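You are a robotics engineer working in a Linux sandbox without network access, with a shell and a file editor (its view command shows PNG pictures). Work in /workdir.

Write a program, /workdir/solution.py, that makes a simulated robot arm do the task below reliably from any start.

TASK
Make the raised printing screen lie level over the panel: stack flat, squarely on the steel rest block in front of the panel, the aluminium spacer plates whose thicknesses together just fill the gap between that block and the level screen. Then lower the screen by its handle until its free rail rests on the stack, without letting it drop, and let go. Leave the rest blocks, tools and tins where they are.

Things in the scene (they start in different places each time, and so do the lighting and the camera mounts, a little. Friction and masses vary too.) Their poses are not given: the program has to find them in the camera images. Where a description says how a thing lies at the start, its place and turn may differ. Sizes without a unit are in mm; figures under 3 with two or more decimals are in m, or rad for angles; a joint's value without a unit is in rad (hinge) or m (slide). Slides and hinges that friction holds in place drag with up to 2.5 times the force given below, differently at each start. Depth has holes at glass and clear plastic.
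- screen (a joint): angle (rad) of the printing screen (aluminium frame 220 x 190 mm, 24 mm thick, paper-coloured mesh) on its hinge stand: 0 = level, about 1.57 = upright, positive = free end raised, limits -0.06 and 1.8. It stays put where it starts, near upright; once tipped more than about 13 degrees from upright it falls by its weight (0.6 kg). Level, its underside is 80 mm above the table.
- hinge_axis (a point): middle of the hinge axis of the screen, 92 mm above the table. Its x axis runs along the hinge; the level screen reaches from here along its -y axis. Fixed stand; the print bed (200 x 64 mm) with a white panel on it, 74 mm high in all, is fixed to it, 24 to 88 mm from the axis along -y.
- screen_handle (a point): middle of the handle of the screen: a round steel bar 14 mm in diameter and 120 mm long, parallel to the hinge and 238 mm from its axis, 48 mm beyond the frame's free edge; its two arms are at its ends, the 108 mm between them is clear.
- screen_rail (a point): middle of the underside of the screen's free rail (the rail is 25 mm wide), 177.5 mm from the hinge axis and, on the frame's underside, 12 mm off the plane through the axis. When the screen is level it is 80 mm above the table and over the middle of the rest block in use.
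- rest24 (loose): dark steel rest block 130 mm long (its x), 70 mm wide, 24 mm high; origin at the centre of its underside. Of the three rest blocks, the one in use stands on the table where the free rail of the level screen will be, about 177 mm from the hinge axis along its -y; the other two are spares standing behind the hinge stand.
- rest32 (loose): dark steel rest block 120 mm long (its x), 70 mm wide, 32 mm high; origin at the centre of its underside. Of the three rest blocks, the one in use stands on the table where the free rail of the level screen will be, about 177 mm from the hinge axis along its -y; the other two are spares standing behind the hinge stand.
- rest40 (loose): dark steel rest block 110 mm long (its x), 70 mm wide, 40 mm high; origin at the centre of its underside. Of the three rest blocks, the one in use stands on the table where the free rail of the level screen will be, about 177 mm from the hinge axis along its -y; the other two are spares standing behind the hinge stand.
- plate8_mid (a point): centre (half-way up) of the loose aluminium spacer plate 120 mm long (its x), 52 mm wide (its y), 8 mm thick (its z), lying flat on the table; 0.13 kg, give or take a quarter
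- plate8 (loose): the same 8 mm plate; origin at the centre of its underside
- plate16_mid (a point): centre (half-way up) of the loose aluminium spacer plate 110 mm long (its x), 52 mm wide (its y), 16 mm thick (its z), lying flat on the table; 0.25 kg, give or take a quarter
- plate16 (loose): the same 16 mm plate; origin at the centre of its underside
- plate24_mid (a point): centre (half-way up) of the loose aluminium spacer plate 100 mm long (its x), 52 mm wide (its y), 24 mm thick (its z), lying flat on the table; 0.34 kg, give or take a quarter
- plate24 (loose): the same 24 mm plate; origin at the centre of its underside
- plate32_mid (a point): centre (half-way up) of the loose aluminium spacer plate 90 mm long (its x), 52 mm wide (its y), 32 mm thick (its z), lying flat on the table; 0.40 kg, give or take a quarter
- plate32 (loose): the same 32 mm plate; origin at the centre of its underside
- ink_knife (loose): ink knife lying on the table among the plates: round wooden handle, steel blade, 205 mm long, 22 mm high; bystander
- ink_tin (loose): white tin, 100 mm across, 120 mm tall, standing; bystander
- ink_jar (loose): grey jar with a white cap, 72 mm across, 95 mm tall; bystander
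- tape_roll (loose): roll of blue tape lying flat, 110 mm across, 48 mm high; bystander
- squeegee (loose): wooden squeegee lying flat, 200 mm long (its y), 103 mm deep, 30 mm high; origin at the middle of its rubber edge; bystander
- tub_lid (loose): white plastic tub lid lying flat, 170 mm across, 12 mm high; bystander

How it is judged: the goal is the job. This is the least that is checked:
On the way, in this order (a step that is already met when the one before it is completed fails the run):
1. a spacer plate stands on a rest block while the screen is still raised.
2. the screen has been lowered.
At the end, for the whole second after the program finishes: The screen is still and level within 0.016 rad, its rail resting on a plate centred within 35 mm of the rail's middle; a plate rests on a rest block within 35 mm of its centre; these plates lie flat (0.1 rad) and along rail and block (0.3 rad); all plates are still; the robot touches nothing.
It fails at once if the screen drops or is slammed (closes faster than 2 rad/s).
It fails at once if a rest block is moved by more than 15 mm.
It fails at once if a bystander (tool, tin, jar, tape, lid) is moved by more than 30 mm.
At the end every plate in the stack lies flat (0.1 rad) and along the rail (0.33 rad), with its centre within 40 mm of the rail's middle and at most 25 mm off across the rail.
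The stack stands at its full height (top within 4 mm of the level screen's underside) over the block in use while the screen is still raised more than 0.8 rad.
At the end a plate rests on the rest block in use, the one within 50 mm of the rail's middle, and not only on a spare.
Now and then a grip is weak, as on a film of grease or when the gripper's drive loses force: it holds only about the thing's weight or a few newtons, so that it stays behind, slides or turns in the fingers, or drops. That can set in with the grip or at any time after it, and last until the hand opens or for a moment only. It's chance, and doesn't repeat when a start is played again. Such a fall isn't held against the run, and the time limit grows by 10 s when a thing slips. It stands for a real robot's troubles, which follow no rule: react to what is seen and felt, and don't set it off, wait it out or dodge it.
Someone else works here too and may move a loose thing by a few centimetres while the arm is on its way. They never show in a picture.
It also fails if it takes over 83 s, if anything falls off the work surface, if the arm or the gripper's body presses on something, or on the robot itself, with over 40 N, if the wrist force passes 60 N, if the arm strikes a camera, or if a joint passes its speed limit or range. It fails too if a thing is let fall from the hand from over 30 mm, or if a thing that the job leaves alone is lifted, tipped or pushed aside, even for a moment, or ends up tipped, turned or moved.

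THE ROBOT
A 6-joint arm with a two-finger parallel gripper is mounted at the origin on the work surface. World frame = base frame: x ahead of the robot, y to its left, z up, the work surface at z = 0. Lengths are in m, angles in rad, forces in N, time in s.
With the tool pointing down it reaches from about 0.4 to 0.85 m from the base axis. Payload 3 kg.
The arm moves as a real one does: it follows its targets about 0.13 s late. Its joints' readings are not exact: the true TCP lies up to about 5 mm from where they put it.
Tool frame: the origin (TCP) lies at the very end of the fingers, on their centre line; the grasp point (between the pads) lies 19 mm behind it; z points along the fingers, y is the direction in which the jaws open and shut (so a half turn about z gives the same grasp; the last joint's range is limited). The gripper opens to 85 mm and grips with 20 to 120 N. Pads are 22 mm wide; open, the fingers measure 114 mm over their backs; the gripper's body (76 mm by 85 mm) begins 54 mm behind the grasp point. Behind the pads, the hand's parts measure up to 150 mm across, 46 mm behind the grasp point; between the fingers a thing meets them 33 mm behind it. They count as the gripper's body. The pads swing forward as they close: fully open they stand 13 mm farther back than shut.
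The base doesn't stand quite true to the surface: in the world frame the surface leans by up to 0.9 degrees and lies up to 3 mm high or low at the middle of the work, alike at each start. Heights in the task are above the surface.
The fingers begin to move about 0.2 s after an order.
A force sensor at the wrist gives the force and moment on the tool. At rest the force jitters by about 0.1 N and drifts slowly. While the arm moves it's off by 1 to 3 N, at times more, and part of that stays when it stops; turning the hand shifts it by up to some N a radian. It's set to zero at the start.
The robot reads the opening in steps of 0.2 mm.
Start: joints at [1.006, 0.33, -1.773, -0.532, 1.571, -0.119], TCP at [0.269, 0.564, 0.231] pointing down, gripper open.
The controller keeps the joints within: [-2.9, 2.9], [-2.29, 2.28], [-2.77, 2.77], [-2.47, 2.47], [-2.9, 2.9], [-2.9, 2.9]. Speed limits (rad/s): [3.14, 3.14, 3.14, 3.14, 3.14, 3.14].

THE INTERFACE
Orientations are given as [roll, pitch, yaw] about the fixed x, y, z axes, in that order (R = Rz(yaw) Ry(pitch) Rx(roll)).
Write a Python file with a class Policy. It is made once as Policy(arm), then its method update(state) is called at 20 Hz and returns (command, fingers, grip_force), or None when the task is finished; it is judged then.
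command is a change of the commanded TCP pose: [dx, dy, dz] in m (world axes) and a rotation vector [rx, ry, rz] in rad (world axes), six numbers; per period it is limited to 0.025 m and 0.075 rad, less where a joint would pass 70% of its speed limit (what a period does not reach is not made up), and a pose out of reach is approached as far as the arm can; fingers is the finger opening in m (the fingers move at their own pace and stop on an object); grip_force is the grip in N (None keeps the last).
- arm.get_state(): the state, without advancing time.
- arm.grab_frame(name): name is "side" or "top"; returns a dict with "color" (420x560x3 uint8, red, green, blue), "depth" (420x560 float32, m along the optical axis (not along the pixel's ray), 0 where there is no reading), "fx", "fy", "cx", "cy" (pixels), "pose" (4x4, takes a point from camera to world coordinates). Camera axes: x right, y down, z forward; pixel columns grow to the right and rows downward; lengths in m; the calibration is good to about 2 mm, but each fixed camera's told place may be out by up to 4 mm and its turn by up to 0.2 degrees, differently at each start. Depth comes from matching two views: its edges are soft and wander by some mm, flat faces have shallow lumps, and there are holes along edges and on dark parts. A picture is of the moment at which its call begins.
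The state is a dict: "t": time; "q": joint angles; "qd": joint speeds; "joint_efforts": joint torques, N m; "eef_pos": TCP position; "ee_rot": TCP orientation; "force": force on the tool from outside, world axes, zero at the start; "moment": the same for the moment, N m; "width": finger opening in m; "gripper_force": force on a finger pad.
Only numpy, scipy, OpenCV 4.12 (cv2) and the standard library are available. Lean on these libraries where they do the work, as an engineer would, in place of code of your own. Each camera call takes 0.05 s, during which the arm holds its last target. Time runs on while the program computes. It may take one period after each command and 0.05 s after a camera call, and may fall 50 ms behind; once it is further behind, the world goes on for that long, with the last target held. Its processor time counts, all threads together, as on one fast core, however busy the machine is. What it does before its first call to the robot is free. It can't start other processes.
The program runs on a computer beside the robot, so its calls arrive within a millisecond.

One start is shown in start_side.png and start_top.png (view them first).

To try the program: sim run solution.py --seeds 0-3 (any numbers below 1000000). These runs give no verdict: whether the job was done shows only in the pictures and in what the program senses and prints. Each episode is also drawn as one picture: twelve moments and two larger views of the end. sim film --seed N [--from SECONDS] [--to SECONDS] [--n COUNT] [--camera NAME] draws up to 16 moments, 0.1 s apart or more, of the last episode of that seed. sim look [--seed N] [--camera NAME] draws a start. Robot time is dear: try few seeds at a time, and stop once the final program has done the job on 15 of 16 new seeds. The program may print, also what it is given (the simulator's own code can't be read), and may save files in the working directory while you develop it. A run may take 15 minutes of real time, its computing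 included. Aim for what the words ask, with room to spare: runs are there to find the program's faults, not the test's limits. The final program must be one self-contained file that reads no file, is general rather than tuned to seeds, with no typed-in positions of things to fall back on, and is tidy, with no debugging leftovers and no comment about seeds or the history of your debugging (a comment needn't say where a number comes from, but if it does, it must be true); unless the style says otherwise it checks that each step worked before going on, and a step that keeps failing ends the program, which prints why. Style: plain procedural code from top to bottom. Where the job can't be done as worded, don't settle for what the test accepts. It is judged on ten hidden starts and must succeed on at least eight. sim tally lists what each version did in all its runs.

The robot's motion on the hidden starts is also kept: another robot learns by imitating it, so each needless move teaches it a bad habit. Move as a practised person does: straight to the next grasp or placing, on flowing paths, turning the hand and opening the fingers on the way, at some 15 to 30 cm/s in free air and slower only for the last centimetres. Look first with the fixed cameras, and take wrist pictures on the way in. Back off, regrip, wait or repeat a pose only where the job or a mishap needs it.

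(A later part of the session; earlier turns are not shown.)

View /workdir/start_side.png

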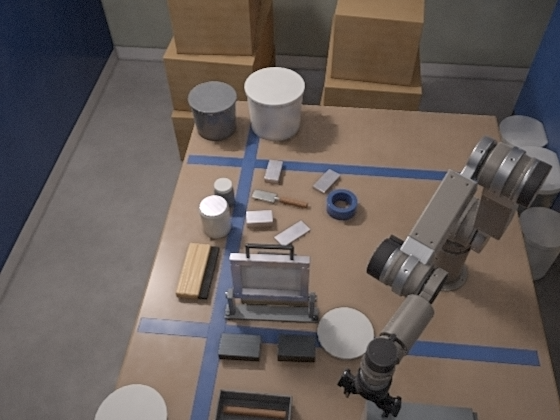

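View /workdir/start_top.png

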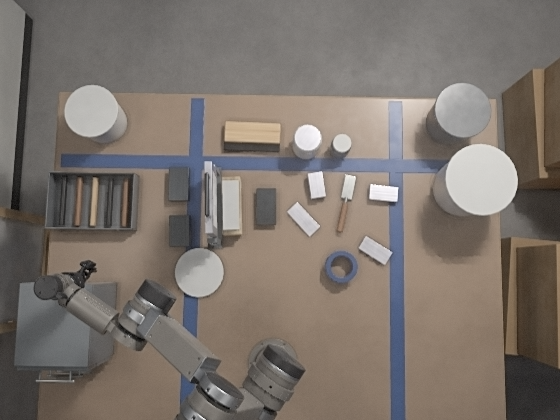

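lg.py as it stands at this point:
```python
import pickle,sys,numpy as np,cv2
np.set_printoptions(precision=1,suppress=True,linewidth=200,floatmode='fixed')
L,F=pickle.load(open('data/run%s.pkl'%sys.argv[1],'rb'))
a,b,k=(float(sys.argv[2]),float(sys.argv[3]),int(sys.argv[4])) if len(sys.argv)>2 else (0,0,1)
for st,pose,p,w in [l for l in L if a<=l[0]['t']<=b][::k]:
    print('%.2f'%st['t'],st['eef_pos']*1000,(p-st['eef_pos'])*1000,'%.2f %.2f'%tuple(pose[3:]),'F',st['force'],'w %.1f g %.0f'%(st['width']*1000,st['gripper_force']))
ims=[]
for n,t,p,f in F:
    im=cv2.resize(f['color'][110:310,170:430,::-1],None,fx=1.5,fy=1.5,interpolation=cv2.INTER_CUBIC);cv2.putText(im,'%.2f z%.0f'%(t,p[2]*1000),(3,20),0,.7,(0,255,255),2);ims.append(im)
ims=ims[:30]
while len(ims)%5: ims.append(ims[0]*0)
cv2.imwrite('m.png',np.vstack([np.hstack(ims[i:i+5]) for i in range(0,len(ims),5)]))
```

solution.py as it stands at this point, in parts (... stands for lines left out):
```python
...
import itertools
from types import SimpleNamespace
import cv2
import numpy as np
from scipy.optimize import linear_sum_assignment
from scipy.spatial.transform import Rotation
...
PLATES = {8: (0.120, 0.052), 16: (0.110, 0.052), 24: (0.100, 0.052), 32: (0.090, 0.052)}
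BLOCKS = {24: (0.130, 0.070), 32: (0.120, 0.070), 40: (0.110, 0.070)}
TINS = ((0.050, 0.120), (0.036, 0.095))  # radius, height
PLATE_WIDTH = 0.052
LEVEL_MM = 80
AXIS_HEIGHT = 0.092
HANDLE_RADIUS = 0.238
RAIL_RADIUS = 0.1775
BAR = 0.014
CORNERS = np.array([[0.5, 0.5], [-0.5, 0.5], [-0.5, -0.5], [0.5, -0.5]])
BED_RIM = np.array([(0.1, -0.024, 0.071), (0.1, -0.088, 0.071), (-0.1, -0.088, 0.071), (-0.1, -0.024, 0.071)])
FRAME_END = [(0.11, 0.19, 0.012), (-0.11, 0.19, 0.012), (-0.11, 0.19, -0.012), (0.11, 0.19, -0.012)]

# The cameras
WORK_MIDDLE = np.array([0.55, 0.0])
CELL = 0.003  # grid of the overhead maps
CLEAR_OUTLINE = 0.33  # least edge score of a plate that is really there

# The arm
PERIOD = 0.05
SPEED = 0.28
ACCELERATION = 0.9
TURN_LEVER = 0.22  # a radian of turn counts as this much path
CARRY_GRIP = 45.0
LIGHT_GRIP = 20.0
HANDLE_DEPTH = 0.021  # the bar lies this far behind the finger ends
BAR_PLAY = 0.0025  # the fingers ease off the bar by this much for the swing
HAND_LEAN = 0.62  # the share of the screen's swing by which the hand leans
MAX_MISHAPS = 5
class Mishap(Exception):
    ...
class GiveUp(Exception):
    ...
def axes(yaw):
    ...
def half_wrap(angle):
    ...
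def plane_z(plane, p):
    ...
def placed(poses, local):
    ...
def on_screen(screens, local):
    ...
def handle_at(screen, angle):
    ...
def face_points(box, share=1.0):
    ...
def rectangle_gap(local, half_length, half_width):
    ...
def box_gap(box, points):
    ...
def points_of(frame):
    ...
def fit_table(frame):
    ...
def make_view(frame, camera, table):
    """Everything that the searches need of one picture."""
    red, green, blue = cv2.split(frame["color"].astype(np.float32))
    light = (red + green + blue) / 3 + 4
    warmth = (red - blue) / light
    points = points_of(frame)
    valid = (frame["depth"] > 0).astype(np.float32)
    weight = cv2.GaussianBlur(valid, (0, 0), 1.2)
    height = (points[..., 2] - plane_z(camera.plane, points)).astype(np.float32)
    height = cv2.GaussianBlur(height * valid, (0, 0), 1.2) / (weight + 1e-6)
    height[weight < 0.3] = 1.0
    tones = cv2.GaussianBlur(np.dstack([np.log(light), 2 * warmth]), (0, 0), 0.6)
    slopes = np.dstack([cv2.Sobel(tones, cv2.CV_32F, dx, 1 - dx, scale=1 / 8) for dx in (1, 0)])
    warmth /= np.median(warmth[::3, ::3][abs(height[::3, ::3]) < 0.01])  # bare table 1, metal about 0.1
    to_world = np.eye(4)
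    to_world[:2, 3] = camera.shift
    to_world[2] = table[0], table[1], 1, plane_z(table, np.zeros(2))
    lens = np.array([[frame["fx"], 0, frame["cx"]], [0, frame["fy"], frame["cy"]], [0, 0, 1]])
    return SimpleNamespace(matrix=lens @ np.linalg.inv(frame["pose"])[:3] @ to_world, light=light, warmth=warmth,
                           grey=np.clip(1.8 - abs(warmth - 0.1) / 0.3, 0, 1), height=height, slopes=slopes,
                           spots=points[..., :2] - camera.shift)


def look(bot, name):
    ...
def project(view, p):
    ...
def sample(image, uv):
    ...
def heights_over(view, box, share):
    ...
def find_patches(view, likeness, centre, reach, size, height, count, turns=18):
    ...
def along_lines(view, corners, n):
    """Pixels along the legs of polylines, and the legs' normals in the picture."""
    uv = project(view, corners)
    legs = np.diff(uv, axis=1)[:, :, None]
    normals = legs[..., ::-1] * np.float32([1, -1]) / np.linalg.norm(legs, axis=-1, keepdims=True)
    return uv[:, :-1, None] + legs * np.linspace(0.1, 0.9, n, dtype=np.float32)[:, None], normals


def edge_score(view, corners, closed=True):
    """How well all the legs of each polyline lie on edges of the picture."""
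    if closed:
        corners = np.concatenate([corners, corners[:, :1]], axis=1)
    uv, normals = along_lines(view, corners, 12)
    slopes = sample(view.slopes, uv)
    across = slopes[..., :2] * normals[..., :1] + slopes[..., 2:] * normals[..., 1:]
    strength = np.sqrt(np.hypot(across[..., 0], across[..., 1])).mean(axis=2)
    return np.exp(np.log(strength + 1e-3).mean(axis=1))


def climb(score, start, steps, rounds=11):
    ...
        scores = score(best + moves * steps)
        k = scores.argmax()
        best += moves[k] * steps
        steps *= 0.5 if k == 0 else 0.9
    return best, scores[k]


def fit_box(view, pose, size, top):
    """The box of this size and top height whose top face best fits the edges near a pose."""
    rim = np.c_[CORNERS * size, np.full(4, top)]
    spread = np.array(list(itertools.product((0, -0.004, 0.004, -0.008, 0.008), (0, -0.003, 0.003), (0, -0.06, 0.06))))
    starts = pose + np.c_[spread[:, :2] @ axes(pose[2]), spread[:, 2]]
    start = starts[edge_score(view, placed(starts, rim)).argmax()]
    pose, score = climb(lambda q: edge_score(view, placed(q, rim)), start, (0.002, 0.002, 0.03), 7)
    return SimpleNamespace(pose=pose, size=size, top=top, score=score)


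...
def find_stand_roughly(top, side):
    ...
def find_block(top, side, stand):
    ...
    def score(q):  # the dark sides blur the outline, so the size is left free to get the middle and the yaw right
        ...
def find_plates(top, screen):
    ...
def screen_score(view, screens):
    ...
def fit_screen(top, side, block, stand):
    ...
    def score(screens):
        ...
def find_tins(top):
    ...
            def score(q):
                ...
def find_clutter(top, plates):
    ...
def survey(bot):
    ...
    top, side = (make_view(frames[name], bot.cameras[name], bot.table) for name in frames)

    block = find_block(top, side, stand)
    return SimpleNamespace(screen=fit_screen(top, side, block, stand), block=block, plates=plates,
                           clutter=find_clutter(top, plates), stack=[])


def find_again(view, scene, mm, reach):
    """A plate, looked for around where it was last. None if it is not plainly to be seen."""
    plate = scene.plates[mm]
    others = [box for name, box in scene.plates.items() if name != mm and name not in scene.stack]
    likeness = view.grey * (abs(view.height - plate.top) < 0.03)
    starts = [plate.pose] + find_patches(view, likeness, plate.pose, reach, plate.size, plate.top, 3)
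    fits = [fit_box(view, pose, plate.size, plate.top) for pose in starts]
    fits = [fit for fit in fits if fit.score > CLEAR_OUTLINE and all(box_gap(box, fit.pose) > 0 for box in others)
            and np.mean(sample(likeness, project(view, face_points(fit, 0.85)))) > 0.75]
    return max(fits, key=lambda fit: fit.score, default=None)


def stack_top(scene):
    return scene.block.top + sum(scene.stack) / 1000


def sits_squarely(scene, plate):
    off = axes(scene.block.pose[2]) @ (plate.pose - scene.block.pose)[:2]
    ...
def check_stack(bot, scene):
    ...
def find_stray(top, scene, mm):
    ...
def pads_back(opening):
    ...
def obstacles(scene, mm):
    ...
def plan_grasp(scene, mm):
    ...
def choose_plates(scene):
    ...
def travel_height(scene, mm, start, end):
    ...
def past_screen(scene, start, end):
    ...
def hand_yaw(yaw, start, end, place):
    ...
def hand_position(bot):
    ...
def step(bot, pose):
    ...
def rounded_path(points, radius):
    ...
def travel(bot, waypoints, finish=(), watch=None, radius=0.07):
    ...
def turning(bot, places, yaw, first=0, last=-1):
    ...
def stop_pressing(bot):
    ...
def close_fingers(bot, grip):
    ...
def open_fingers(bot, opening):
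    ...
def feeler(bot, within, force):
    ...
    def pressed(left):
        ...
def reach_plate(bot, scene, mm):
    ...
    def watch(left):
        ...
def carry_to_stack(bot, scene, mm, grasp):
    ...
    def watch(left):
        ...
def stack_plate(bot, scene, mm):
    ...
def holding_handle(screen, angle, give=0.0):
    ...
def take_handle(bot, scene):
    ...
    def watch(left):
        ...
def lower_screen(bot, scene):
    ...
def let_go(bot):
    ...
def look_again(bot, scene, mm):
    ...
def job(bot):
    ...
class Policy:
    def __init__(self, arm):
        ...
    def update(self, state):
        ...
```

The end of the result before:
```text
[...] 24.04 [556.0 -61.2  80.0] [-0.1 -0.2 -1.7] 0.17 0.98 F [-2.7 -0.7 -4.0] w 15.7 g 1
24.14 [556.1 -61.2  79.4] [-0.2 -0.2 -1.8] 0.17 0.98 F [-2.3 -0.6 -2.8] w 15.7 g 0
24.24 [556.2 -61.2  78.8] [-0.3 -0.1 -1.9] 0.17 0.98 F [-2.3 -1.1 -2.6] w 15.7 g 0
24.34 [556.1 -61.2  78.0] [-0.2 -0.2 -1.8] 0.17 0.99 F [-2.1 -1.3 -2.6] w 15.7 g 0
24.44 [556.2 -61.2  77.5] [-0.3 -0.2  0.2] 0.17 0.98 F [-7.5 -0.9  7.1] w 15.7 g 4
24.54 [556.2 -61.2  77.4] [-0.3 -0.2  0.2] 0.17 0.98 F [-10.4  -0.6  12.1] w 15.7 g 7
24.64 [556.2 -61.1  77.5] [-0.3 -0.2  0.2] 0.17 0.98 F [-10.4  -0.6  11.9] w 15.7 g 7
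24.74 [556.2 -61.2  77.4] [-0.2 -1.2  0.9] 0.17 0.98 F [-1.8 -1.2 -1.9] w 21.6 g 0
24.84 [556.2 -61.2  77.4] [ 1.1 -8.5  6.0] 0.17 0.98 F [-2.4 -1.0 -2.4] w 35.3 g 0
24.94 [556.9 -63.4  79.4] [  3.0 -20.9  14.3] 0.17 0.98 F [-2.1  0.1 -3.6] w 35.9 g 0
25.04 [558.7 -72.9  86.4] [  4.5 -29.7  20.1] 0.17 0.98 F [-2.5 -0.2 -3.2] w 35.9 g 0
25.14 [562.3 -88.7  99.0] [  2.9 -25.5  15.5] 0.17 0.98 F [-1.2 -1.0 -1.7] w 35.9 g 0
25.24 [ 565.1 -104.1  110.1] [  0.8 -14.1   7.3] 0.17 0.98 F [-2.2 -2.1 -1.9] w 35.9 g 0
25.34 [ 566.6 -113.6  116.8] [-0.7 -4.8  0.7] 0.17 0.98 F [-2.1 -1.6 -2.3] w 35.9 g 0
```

```bash
cd /workdir; python3 lg.py 2 5 8.6 1 | awk 'NR>35||NR%3==0'; cp m.png m2.png; echo; python3 lg.py 4 4.8 6.6 1; cp m.png m4.png; python3 lg.py 3
```

View /workdir/m2.png

View /workdir/m.png

View /workdir/m4.png

```text
5.13 [ 594.4 -161.1   14.3] [  0.7  -1.9 -10.0] -0.22 0.00 F [-1.3 -0.9 -0.7] w 81.9 g 0
5.28 [ 595.2 -161.8    7.2] [-0.0 -1.1 -5.2] -0.22 0.00 F [-1.1 -0.6  0.2] w 81.9 g 0
5.43 [ 595.1 -162.4    3.5] [ 0.1 -0.5 -1.5] -0.22 0.00 F [-1.2 -0.3  0.1] w 81.9 g 0
5.58 [ 595.2 -162.6    2.8] [-0.1 -0.3 -0.8] -0.22 0.00 F [-1.4 -0.3  0.4] w 76.4 g 0
5.73 [ 595.3 -162.9    2.7] [-0.1 -0.0 -0.7] -0.22 0.00 F [-0.9 -0.6  0.4] w 55.2 g 0
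5.88 [ 595.8 -163.1    3.2] [-0.7  0.2  3.2] -0.22 0.00 F [-0.1 -0.9  1.7] w 50.8 g 49
6.03 [ 595.9 -163.2    4.8] [-0.8  0.2 25.2] -0.22 0.00 F [-1.6 -0.1 -3.8] w 50.8 g 48
6.18 [ 598.3 -164.2   26.4] [-3.2  1.5 31.2] -0.22 0.00 F [-1.2 -0.1 -2.7] w 50.8 g 48
6.33 [ 598.8 -164.3   53.5] [-4.1  7.1 22.7] -0.21 0.00 F [-0.9 -0.2 -2.3] w 50.8 g 47
6.48 [ 597.3 -163.4   73.5] [-3.8 18.6 14.0] -0.19 0.00 F [-0.8 -1.1 -2.1] w 50.2 g 47
6.63 [ 595.1 -151.7   85.8] [-3.2 25.0  5.3] -0.17 0.00 F [-1.7 -1.6 -2.7] w 50.2 g 47
6.78 [ 592.9 -131.5   90.9] [-3.8 36.6  0.1] -0.13 0.00 F [-0.3 -1.3 -2.6] w 50.2 g 47
6.83 [ 591.5 -122.6   90.7] [-3.6 41.1  0.1] -0.11 0.00 F [-0.1 -1.6 -2.0] w 50.2 g 47
6.88 [ 589.7 -112.1   89.9] [-3.0 43.9  0.8] -0.09 0.00 F [-0.3 -1.7 -1.5] w 50.2 g 47
6.93 [ 588.2 -100.3   89.3] [-2.6 45.5  1.3] -0.07 0.00 F [-0.8 -1.1 -2.1] w 50.2 g 47
6.98 [587.2 -87.8  89.4] [-2.9 46.3  1.2] -0.06 0.00 F [-0.3 -1.4 -2.0] w 50.2 g 47
7.03 [586.3 -74.9  89.4] [-2.9 45.1  1.0] -0.04 0.00 F [-0.9 -0.1 -2.7] w 50.2 g 47
7.08 [585.1 -61.7  89.3] [-2.6 41.6  0.7] -0.03 0.00 F [-1.0 -0.0 -2.2] w 50.2 g 47
7.13 [584.0 -48.8  89.2] [-2.2 36.1 -0.2] -0.02 0.00 F [ 0.3 -0.2 -2.5] w 50.2 g 47
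7.18 [582.9 -36.9  89.0] [-1.6 30.3 -1.7] -0.01 0.00 F [-0.6 -0.2 -2.4] w 50.2 g 47
7.23 [582.0 -26.4  88.7] [-1.2 25.2 -3.7] -0.00 0.00 F [-1.0  0.1 -2.0] w 50.2 g 47
7.28 [581.3 -17.9  88.1] [-0.9 21.1 -6.3] 0.00 0.00 F [-1.4 -0.4 -2.3] w 50.2 g 47
7.33 [581.3 -10.7  88.4] [ -1.2  17.9 -11.2] 0.01 0.00 F [-1.4  0.3 -3.4] w 50.2 g 47
7.38 [581.8  -4.8  88.8] [ -2.0  14.6 -17.5] 0.01 0.00 F [-1.1 -0.1 -1.3] w 50.2 g 47
7.43 [581.9   0.3  86.7] [ -2.2  10.5 -21.1] 0.01 0.00 F [-0.8 -0.8 -1.1] w 50.2 g 47
7.48 [581.5   4.4  82.3] [ -1.8   6.5 -22.0] 0.01 0.00 F [-0.6 -0.2 -2.1] w 50.2 g 47
7.53 [581.0   7.5  76.8] [ -1.3   3.4 -19.5] 0.01 0.00 F [-0.6 -0.2 -2.3] w 50.2 g 47
7.58 [580.6   9.4  71.3] [ -0.9   1.6 -16.0] 0.01 0.00 F [-0.5 -0.4 -2.4] w 50.2 g 47
7.63 [580.4  10.3  66.3] [ -0.7   0.6 -13.0] 0.01 0.00 F [-0.6 -0.6 -3.3] w 50.2 g 47
7.68 [580.2  10.8  62.2] [ -0.5   0.1 -10.9] 0.01 0.00 F [-0.6 -1.2 -1.8] w 50.2 g 47
7.73 [580.4  11.0  59.3] [ -0.7  -0.0 -10.0] 0.01 0.00 F [ 0.3 -0.7  3.3] w 50.2 g 48
7.78 [580.8  11.0  57.0] [-1.1 -0.0  0.6] 0.01 0.00 F [ 1.5 -0.5  6.4] w 50.2 g 48
7.83 [580.8  11.0  54.9] [-1.1 -0.0  2.7] 0.01 0.00 F [ 1.0 -1.7  5.0] w 50.2 g 49
7.88 [580.7  11.0  54.6] [-1.1 -0.0  3.1] 0.01 0.00 F [ 0.1 -0.7  6.4] w 50.2 g 49
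7.93 [580.8  11.0  54.8] [-1.1 -0.0  2.8] 0.01 0.00 F [-2.7 -0.7  4.5] w 50.2 g 49
7.98 [580.8  11.0  55.5] [-1.1 -0.1  2.2] 0.01 0.00 F [-0.1 -0.6  4.7] w 50.2 g 49
8.03 [580.5  11.0  55.8] [-0.8 -0.1  1.8] 0.01 0.00 F [ 0.3 -0.6  4.5] w 50.2 g 49
8.08 [580.1  11.0  55.9] [-0.4 -0.1  2.9] 0.01 0.00 F [-1.1 -0.4  0.3] w 56.2 g 0
8.13 [579.9  11.1  56.2] [-0.2 -0.1  5.9] 0.01 0.00 F [-0.9 -0.5  0.0] w 63.2 g 0
8.18 [579.9  11.1  56.9] [-0.2 -0.1 10.8] 0.01 0.00 F [-0.8 -1.0 -0.1] w 70.3 g 0
8.23 [579.8  11.1  58.5] [-0.1 -0.1 17.2] 0.01 0.00 F [-0.9 -0.5 -0.4] w 72.0 g 0
8.28 [579.6  11.1  61.4] [ 0.1 -0.2 24.3] 0.01 0.00 F [-1.0 -0.5 -0.8] w 72.0 g 0
8.33 [579.2  11.1  66.0] [ 0.5 -0.2 32.1] 0.01 0.00 F [-0.8 -0.6 -0.7] w 72.0 g 0
8.38 [578.5  11.2  72.3] [ 1.2 -0.2 38.5] 0.01 0.00 F [-0.6 -0.7 -0.6] w 72.0 g 0
8.43 [577.2  11.3  80.2] [ 2.5  0.4 41.7] 0.01 0.00 F [-0.2 -1.1 -0.7] w 72.0 g 0
8.48 [575.8  11.5  89.5] [ 3.9  1.6 45.0] 0.01 0.00 F [-0.5 -1.2 -0.9] w 72.0 g 0
8.53 [575.7  11.6 100.6] [ 4.1  3.5 46.6] 0.01 0.00 F [-0.0 -0.3 -0.0] w 72.0 g 0
8.58 [575.8  12.1 112.2] [ 3.9  5.4 47.5] 0.01 0.00 F [-0.4 -1.3 -1.2] w 72.0 g 0

4.80 [ 592.1 -141.8   47.8] [ -2.2  -1.0 -30.0] 0.91 0.00 F [ 0.3 -0.2  1.1] w 81.9 g 0
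4.85 [ 591.8 -141.7   38.6] [ -1.9  -1.1 -22.6] 0.91 0.00 F [0.6 0.8 0.4] w 81.9 g 0
4.90 [ 591.2 -141.5   30.9] [ -1.3  -1.3 -16.4] 0.91 0.00 F [ 0.3  0.5 -1.1] w 81.9 g 0
4.95 [ 590.7 -141.3   25.3] [ -0.8  -1.5 -12.3] 0.91 0.00 F [-0.6  0.8 -0.7] w 81.9 g 0
5.00 [ 590.4 -141.2   21.4] [-0.5 -1.6 -9.9] 0.91 0.00 F [-0.2  0.6 -0.3] w 81.9 g 0
5.05 [ 590.0 -141.2   18.3] [-0.1 -1.6 -8.3] 0.91 0.00 F [ 0.1  0.9 -0.6] w 81.9 g 0
5.10 [ 589.6 -141.3   15.8] [ 0.3 -1.5 -7.3] 0.91 0.00 F [-0.0  0.9 -0.4] w 81.9 g 0
5.15 [ 589.7 -141.6   13.9] [ 0.2 -1.2 -6.8] 0.91 0.00 F [-0.3  1.1 -0.1] w 81.9 g 0
5.20 [ 589.9 -142.0   12.2] [ 0.1 -0.8 -6.7] 0.91 0.00 F [-0.1  0.3 -0.1] w 81.9 g 0
5.25 [ 589.9 -142.3   10.5] [ 0.0 -0.5 -6.0] 0.91 0.00 F [ 0.2  0.4 -0.2] w 81.9 g 0
5.30 [ 590.0 -142.4    8.8] [-0.0 -0.4 -5.0] 0.91 0.00 F [-0.1  0.6  0.0] w 81.9 g 0
5.35 [ 589.9 -142.4    7.3] [ 0.0 -0.3 -3.4] 0.91 0.00 F [-0.3  0.2 -0.1] w 81.9 g 0
5.40 [ 589.9 -142.5    6.0] [ 0.0 -0.3 -2.2] 0.91 0.00 F [-0.3  0.5 -0.3] w 81.9 g 0
5.45 [ 589.9 -142.5    5.2] [-0.0 -0.3 -1.4] 0.91 0.00 F [-0.3  0.6 -0.6] w 81.9 g 0
5.50 [ 589.9 -142.5    4.8] [ 0.0 -0.3 -0.9] 0.91 0.00 F [-0.0  0.4  0.0] w 81.9 g 0
5.55 [ 590.0 -142.5    4.6] [-0.0 -0.3 -0.7] 0.91 0.00 F [-0.1  0.4  0.1] w 81.9 g 0
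5.60 [ 590.0 -142.5    4.5] [-0.1 -0.3 -0.7] 0.91 0.00 F [-0.0  0.8  0.2] w 76.4 g 0
5.65 [ 590.0 -142.5    4.5] [-0.1 -0.3 -0.6] 0.91 0.00 F [ 0.1  0.5 -0.1] w 69.5 g 0
5.70 [ 590.1 -142.5    4.5] [-0.1 -0.3 -0.6] 0.91 0.00 F [-0.1  0.4  0.1] w 62.5 g 0
5.75 [ 590.0 -142.8    4.5] [-0.1 -0.0 -0.6] 0.91 0.00 F [-0.0  0.4 -0.0] w 55.2 g 0
5.80 [ 590.4 -143.0    4.8] [-0.4  0.2 -1.0] 0.91 0.00 F [-2.9  2.2  9.0] w 51.0 g 51
5.85 [ 590.4 -143.0    4.8] [-0.4  0.2  0.2] 0.91 0.00 F [0.2 0.5 0.0] w 51.0 g 50
5.90 [ 590.4 -143.0    4.8] [-0.4  0.2  3.5] 0.91 0.00 F [ 0.4  0.3 -0.3] w 51.0 g 50
5.95 [ 590.4 -143.0    4.8] [-0.4  0.2  9.1] 0.91 0.00 F [ 0.2  0.5 -0.5] w 51.0 g 50
6.00 [ 590.4 -143.0    4.9] [-0.4  0.2 17.0] 0.91 0.00 F [ 1.0  0.3 -2.1] w 51.0 g 50
6.05 [ 590.7 -143.1    6.8] [-0.7  0.3 25.1] 0.91 0.00 F [ 1.1  0.2 -3.4] w 51.6 g 18
6.10 [ 591.2 -143.3   11.6] [-1.2  0.6 29.3] 0.91 0.00 F [-1.2  1.4 -2.2] w 51.8 g 10
6.15 [ 592.1 -143.7   19.0] [-2.3  1.3 28.5] 0.91 0.00 F [-0.6  1.1 -2.0] w 51.8 g 6
6.20 [ 593.2 -144.1   28.0] [-3.6  2.5 25.1] 0.90 0.00 F [0.1 1.2 0.4] w 47.9 g 0
6.25 [ 594.0 -144.4   36.8] [-4.6  3.8 22.7] 0.90 0.00 F [0.5 0.1 0.8] w 40.1 g 0
6.30 [ 593.9 -144.3   44.2] [-4.6  4.1 23.1] 0.89 0.00 F [-0.5  0.2  0.3] w 32.3 g 0
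6.35 [ 593.5 -144.2   50.9] [-4.2  4.0 26.7] 0.89 0.00 F [-1.1  0.1 -0.4] w 24.3 g 0
6.40 [ 593.2 -144.0   57.6] [-3.9  3.7 32.1] 0.89 0.00 F [ 0.3  0.1 -0.3] w 16.2 g 0
6.45 [ 592.8 -143.9   65.3] [-3.5  3.4 35.5] 0.90 0.00 F [-0.1  0.1 -1.2] w 8.2 g 0
6.50 [ 592.0 -143.6   74.0] [-2.6  3.0 35.7] 0.90 0.00 F [-0.2  1.1 -0.8] w 1.0 g 0
6.55 [ 590.6 -143.1   83.3] [-1.2  2.8 33.4] 0.90 0.00 F [0.9 0.4 0.2] w 0.0 g 0
6.60 [ 589.3 -142.6   92.3] [-0.0  3.3 32.1] 0.89 0.00 F [-0.6  1.0 -0.3] w 0.0 g 0
0.00 [269.4 563.7 230.7] [ 1.2 -2.5  1.3] 1.12 0.00 F [0.0 0.0 0.0] w 85.4 g 0
```

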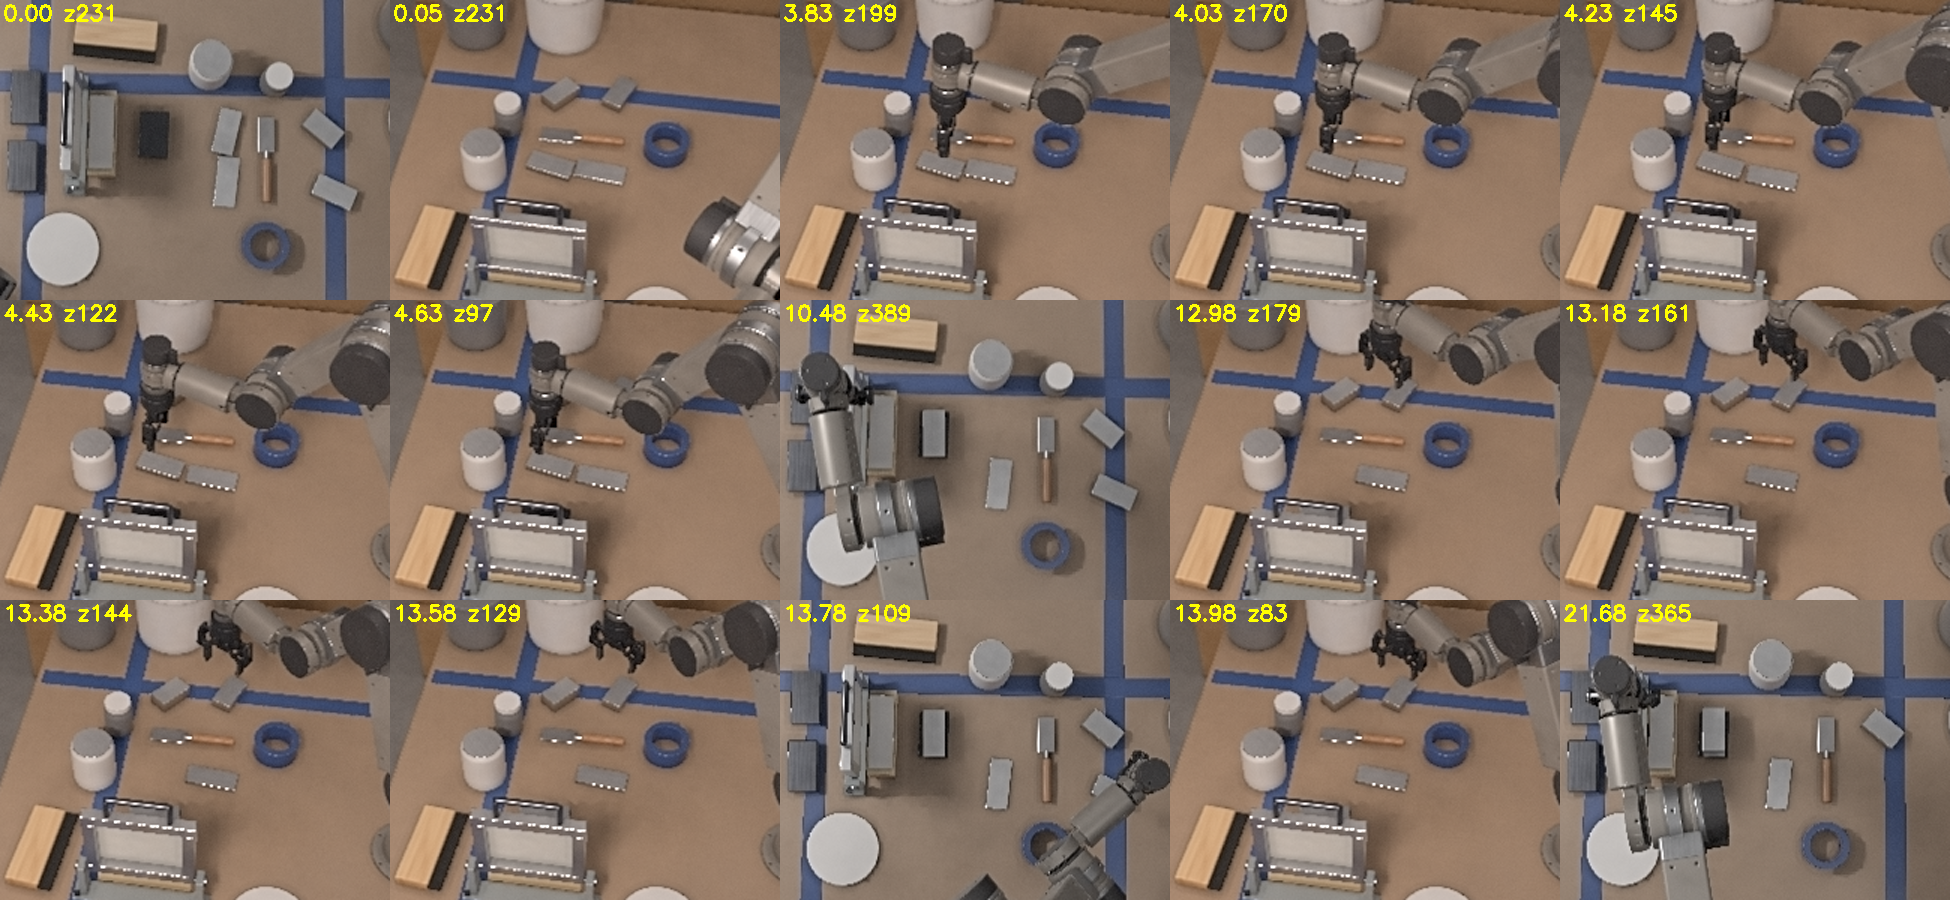

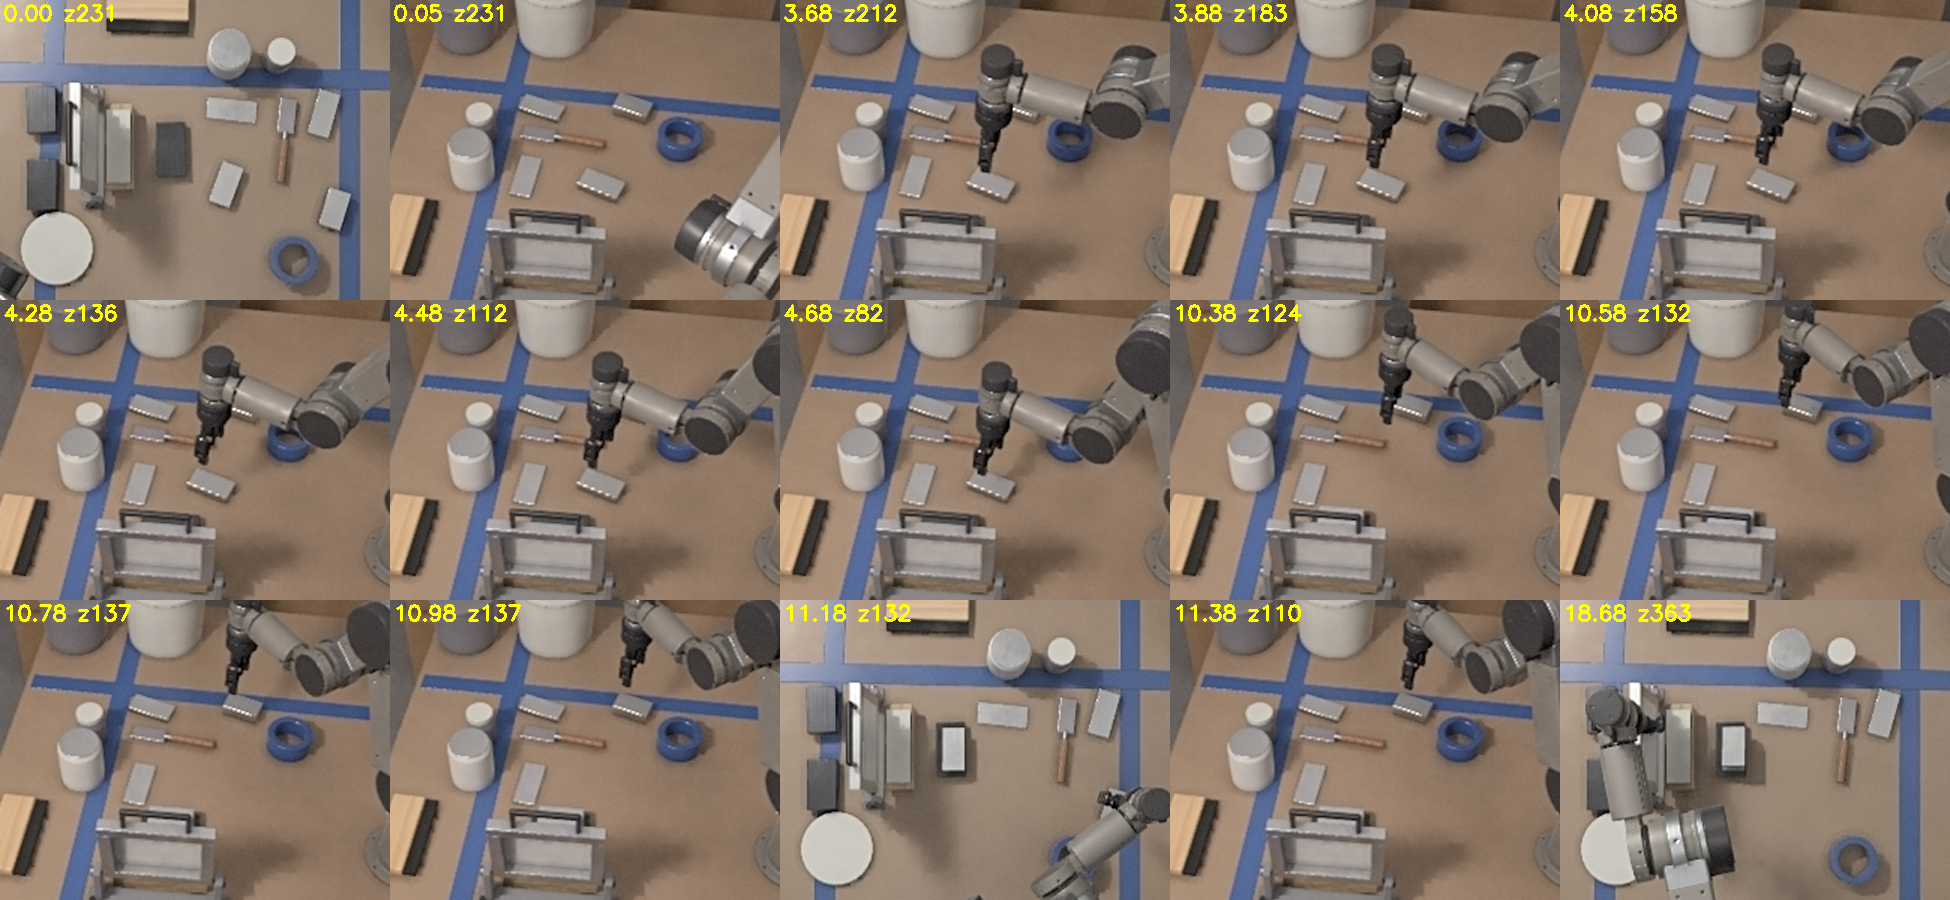

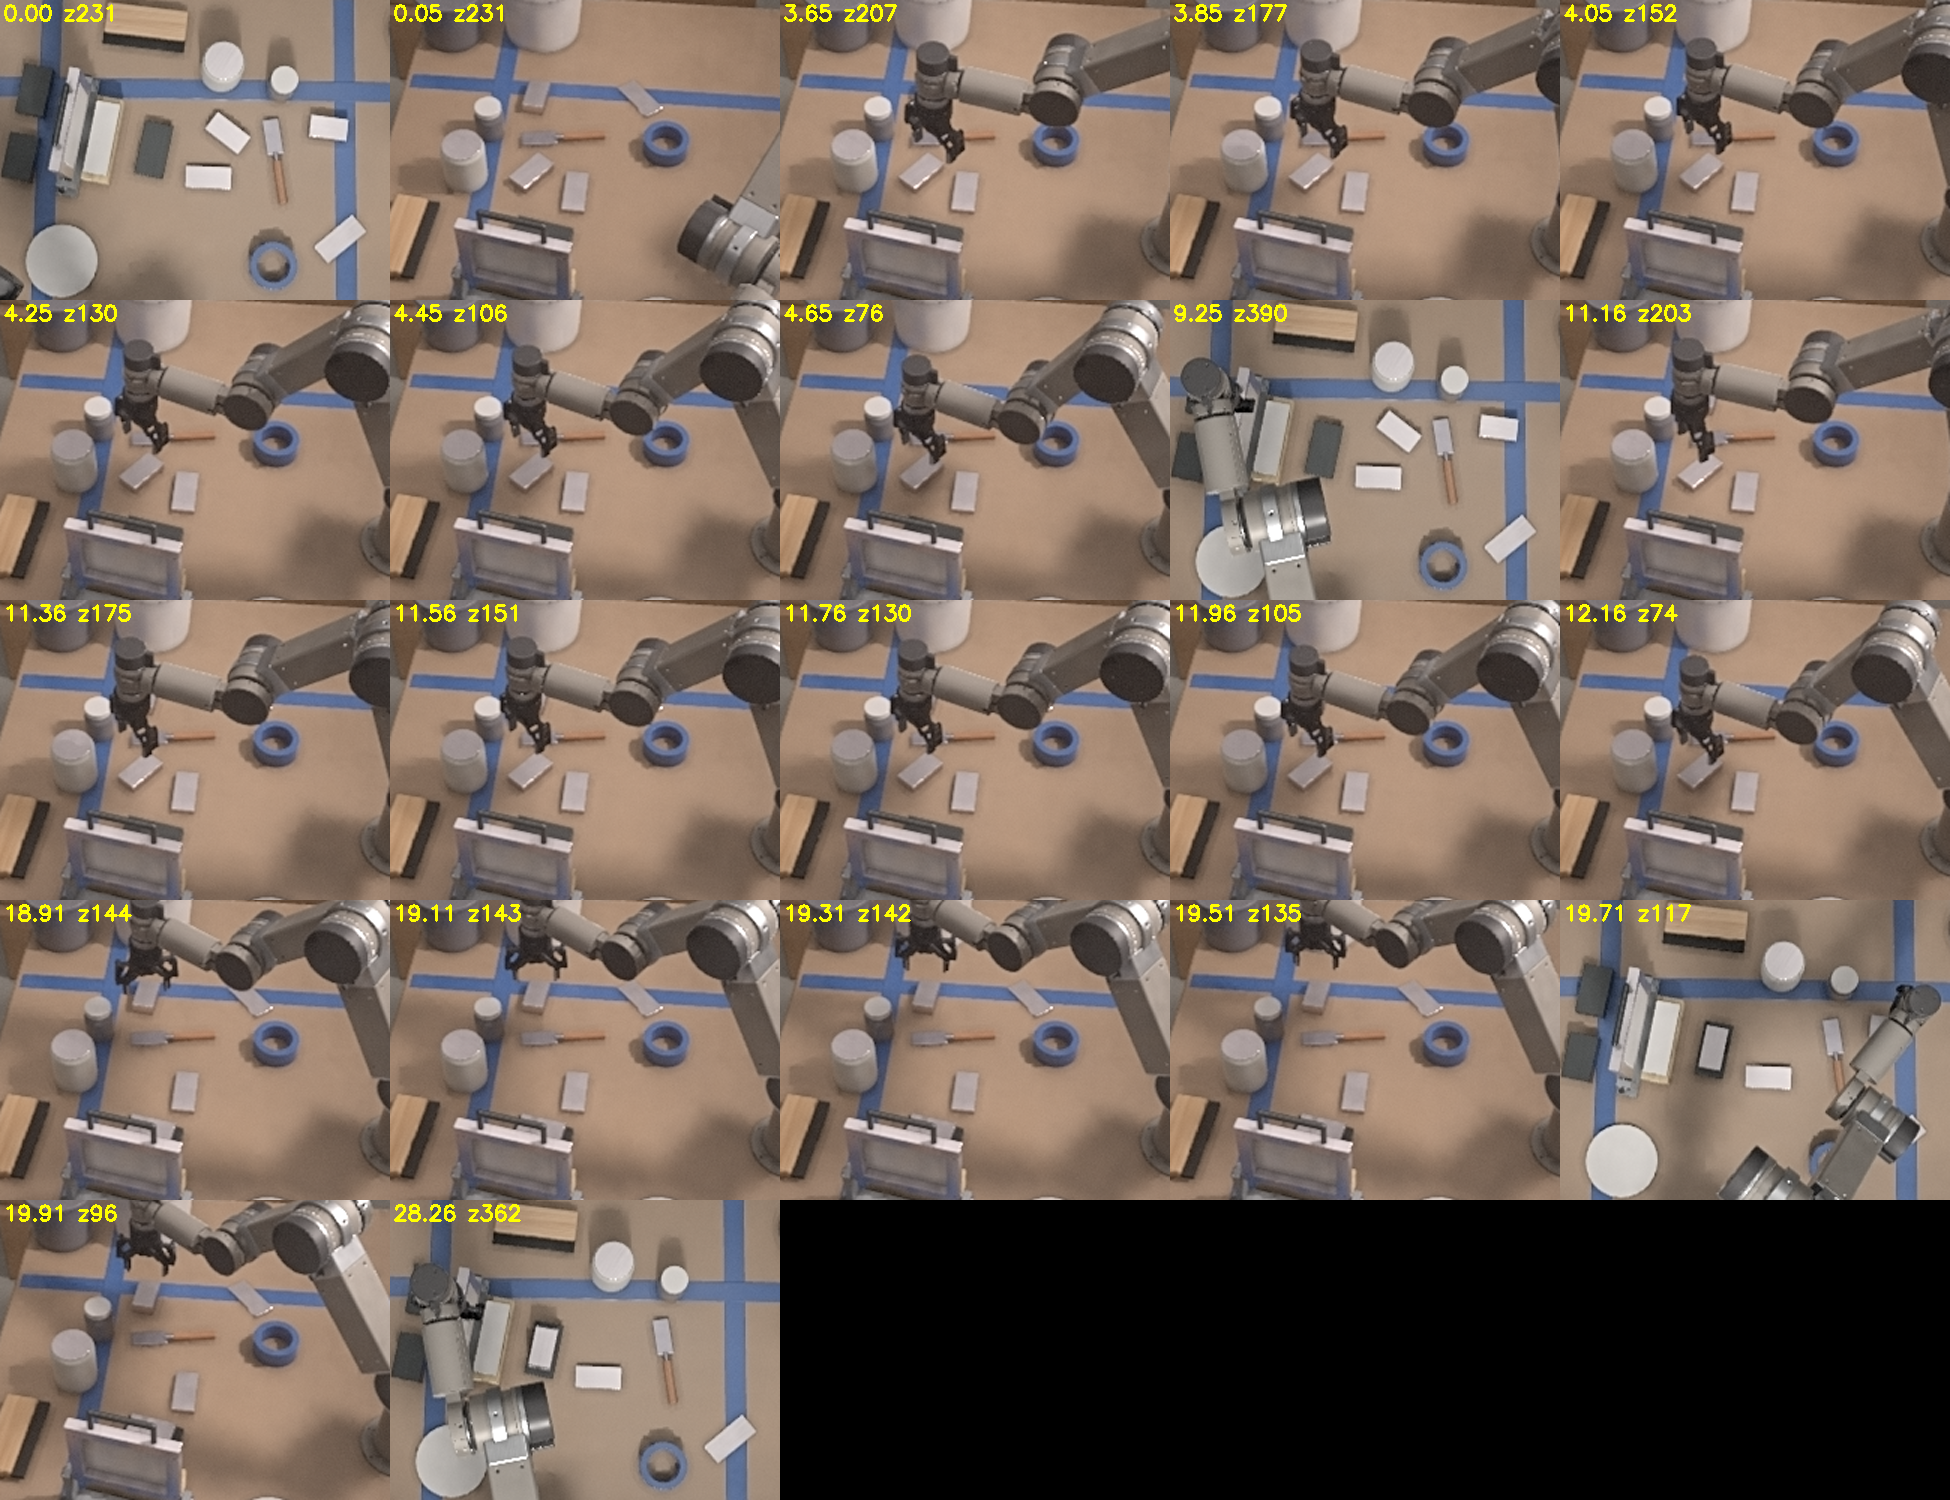

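```bash
cd /workdir; python3 - <<'E'
s=open('solution.py').read()
def rep(a,b,n=1):
    global s
    assert s.count(a)>=1,a
    s=s.replace(a,b)
def block(start,end,new):
    global s
    a=s.index(start);b=s.index(end,a);s=s[:a]+new+s[b:]
rep("""    return SimpleNamespace(matrix=lens @ np.linalg.inv(frame["pose"])[:3] @ to_world, light=light, warmth=warmth,
                           grey=np.clip(1.8 - abs(warmth - 0.1) / 0.3, 0, 1), height=height, slopes=slopes,
                           spots=points[..., :2] - camera.shift)
""","""    return SimpleNamespace(matrix=lens @ np.linalg.inv(frame["pose"])[:3] @ to_world, eye=frame["pose"][:3, 3],
                           light=light, warmth=warmth, grey=np.clip(1.8 - abs(warmth - 0.1) / 0.3, 0, 1),
                           slopes=slopes, height=height, spots=points[..., :2] - camera.shift)
""")
block("def edge_score","def climb",'''def edge_score(view, corners, closed=True, hidden=None):
    """How well all the legs of each polyline lie on edges of the picture. Hidden pixels count as middling."""
    if closed:
        corners = np.concatenate([corners, corners[:, :1]], axis=1)
    uv, normals = along_lines(view, corners, 12)
    slopes = sample(view.slopes, uv)
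    across = slopes[..., :2] * normals[..., :1] + slopes[..., 2:] * normals[..., 1:]
    strength = np.sqrt(np.hypot(across[..., 0], across[..., 1]))
    if hidden is not None:
        strength += sample(hidden, uv) * (CLEAR_OUTLINE - strength)
    return np.exp(np.log(strength.mean(axis=2) + 1e-3).mean(axis=1))


''')
block("def fit_box","# ------",'''def fit_box(view, pose, size, top, hidden=None):
    """The box of this size and top height whose top face best fits the edges near a pose."""
    def score(poses):
        return edge_score(view, placed(poses, np.c_[CORNERS * size, np.full(4, top)]), hidden=hidden)

    starts = pose + np.c_[SPREAD[:, :2] @ axes(pose[2]), SPREAD[:, 2]]
    pose, best = climb(score, starts[score(starts).argmax()], (0.002, 0.002, 0.03), 7)
    return SimpleNamespace(pose=pose, size=size, top=top, score=best)


''')
rep("CLEAR_OUTLINE = 0.33","SPREAD = np.array(list(itertools.product((0, -0.004, 0.004, -0.008, 0.008), (0, -0.003, 0.003), (0, -0.06, 0.06))))\nCLEAR_OUTLINE = 0.33")
block("def find_again","def stack_top",'''def hidden_above(view, height):
    """A 0-or-1 image of where something higher than this may stand in the line of sight."""
    return cv2.dilate(np.float32(view.height > height + 0.03), np.ones((3, 3), np.uint8))


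def face_mean(view, image, box, share):
    return np.mean(sample(image, project(view, face_points(box, share))))


def find_again(view, scene, mm, reach):
    """A plate, looked for where it was last and, if it has gone from there, within reach of that.

    Returns the same box if it has not moved, a new one if it has, and None if it is not plainly to be seen.
    """
    plate = scene.plates[mm]
    hidden = hidden_above(view, plate.top)
    likeness = view.grey * (1 - hidden)
    others = [box for name, box in scene.plates.items() if name != mm and name not in scene.stack]

    def plain(box):
        shown = 1 - face_mean(view, hidden, box, 1.0)
        return (box.score > CLEAR_OUTLINE and shown > 0.55
                and face_mean(view, likeness, box, 0.8) > 0.85 * (1 - face_mean(view, hidden, box, 0.8))
                and all(box_gap(other, face_points(box, 0.5)).min() > 0 for other in others))

    def same(box):
        return np.hypot(*(box.pose - plate.pose)[:2]) < 0.008 and abs(half_wrap(box.pose[2] - plate.pose[2])) < 0.12

    near = fit_box(view, plate.pose, plate.size, plate.top, hidden)
    starts = find_patches(view, likeness + 0.4 * hidden, plate.pose, reach, plate.size, plate.top, 2)
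    fits = [near] + [fit_box(view, pose, plate.size, plate.top, hidden) for pose in starts]
    best = max(filter(plain, fits), key=lambda box: box.score, default=None)
    if best is None:
        return None
    as_before = edge_score(view, placed(plate.pose + SPREAD * 0.35, np.c_[CORNERS * plate.size, np.full(4, plate.top)]), hidden=hidden).max()
    return plate if same(best) or as_before > 0.85 * best.score else best


''')
open('solution.py','w').write(s)
E
cat > t5.py <<'E'
from solution import *
import pickle,time,sys,copy,glob,re
np.set_printoptions(precision=1,suppress=True,linewidth=220)
class Arm:
    def __init__(s,fr): s.fr=fr
    def grab_frame(s,n): return s.fr[n]
rng=np.random.default_rng(0);T=[]
tot={}
seeds=sys.argv[1:] or sorted(int(re.findall(r'\d+',f)[0]) for f in glob.glob('data/run*.pkl'))
for s in seeds:
    L,F=pickle.load(open('data/run%s.pkl'%s,'rb'))
    bot=SimpleNamespace(arm=Arm({f[0]:f[3] for f in F[:2]}));sc=survey(bot);order=choose_plates(sc)
    grips=[l[0]['t'] for a,l in zip(L,L[1:]) if l[3]==0 and a[3]>0.06]
    out=[]
    for n,t,p,f in F[2:]:
        if n!='side' or t>grips[-1]: continue
        mm=min(order,key=lambda m:np.hypot(*(sc.plates[m].pose[:2]-[l for l in L if l[0]['t']>=min(g for g in grips if g>t)][0][0]['eef_pos'][:2])))
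        v=make_view(f,bot.cameras[n],bot.table);true=sc.plates[mm]
        t0=time.process_time();r=find_again(v,sc,mm,.06);T.append(time.process_time()-t0)
        o='=' if r is true else '?' if r is None else 'FALSE%s'%((r.pose-true.pose)*1000)
        for k in range(5):
            b=copy.deepcopy(true);a=rng.uniform(0,6.28);b.pose+=np.r_[rng.uniform(.017,.045)*np.array([np.cos(a),np.sin(a)]),rng.uniform(-.3,.3)]
            sc.plates[mm]=b;r=find_again(v,sc,mm,.06);sc.plates[mm]=true
            o+='m' if r is b else '?' if r is None else '+' if np.hypot(*(r.pose-true.pose)[:2])<.007 and abs(half_wrap(r.pose[2]-true.pose[2]))<.12 else '~' if np.hypot(*(r.pose-true.pose)[:2])<.012 else 'X'
        out.append('%d@%.0f:%s'%(mm,p[2]*1000,o))
    print(s,*out)
print(np.mean(T),np.max(T))
E
python3 t5.py
```

```text
0 16@179:=+++++ 16@158:=+++++ 16@140:=+++++ 16@122:=+++++ 16@99:=+++++ 32@82:?????? 32@99:?????? 32@112:?????? 32@123:?????? 32@103:?????? 32@76:??????
1 24@187:=+++++ 24@167:=+++++ 24@149:=+++++ 24@131:=+++++ 24@107:=+++++ 24@77:=+++++ 32@113:=+++++ 32@122:=+++++ 32@129:=+++++ 32@128:=+++++ 32@89:=+++++
2 16@199:=+++++ 16@170:=+++++ 16@145:=+++++ 16@122:=+++++ 16@97:=+++++ 24@179:=+++++ 24@161:=+++++ 24@144:=+++++ 24@129:=+++++ 24@83:=+++++
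3 24@212:=+++++ 24@183:=+++++ 24@158:=+++++ 24@136:=+++++ 24@112:=+++++ 24@82:=+++++ 32@124:=+++++ 32@132:=~~~~~ 32@137:=+++++ 32@137:=+++++ 32@110:=+++++
4 24@207:=+++++ 24@177:=+++++ 24@152:=+++++ 24@130:=+++++ 24@106:=+++++ 24@76:=+++++ 24@203:=+++++ 24@175:=+++++ 24@151:=+++++ 24@130:=+++++ 24@105:=+++++ 24@74:=+++++ 32@144:=+++++ 32@143:=+++++ 32@142:=+++++ 32@135:=+++++ 32@96:=+++++
0.009544318000000015 0.01129894000000009
```

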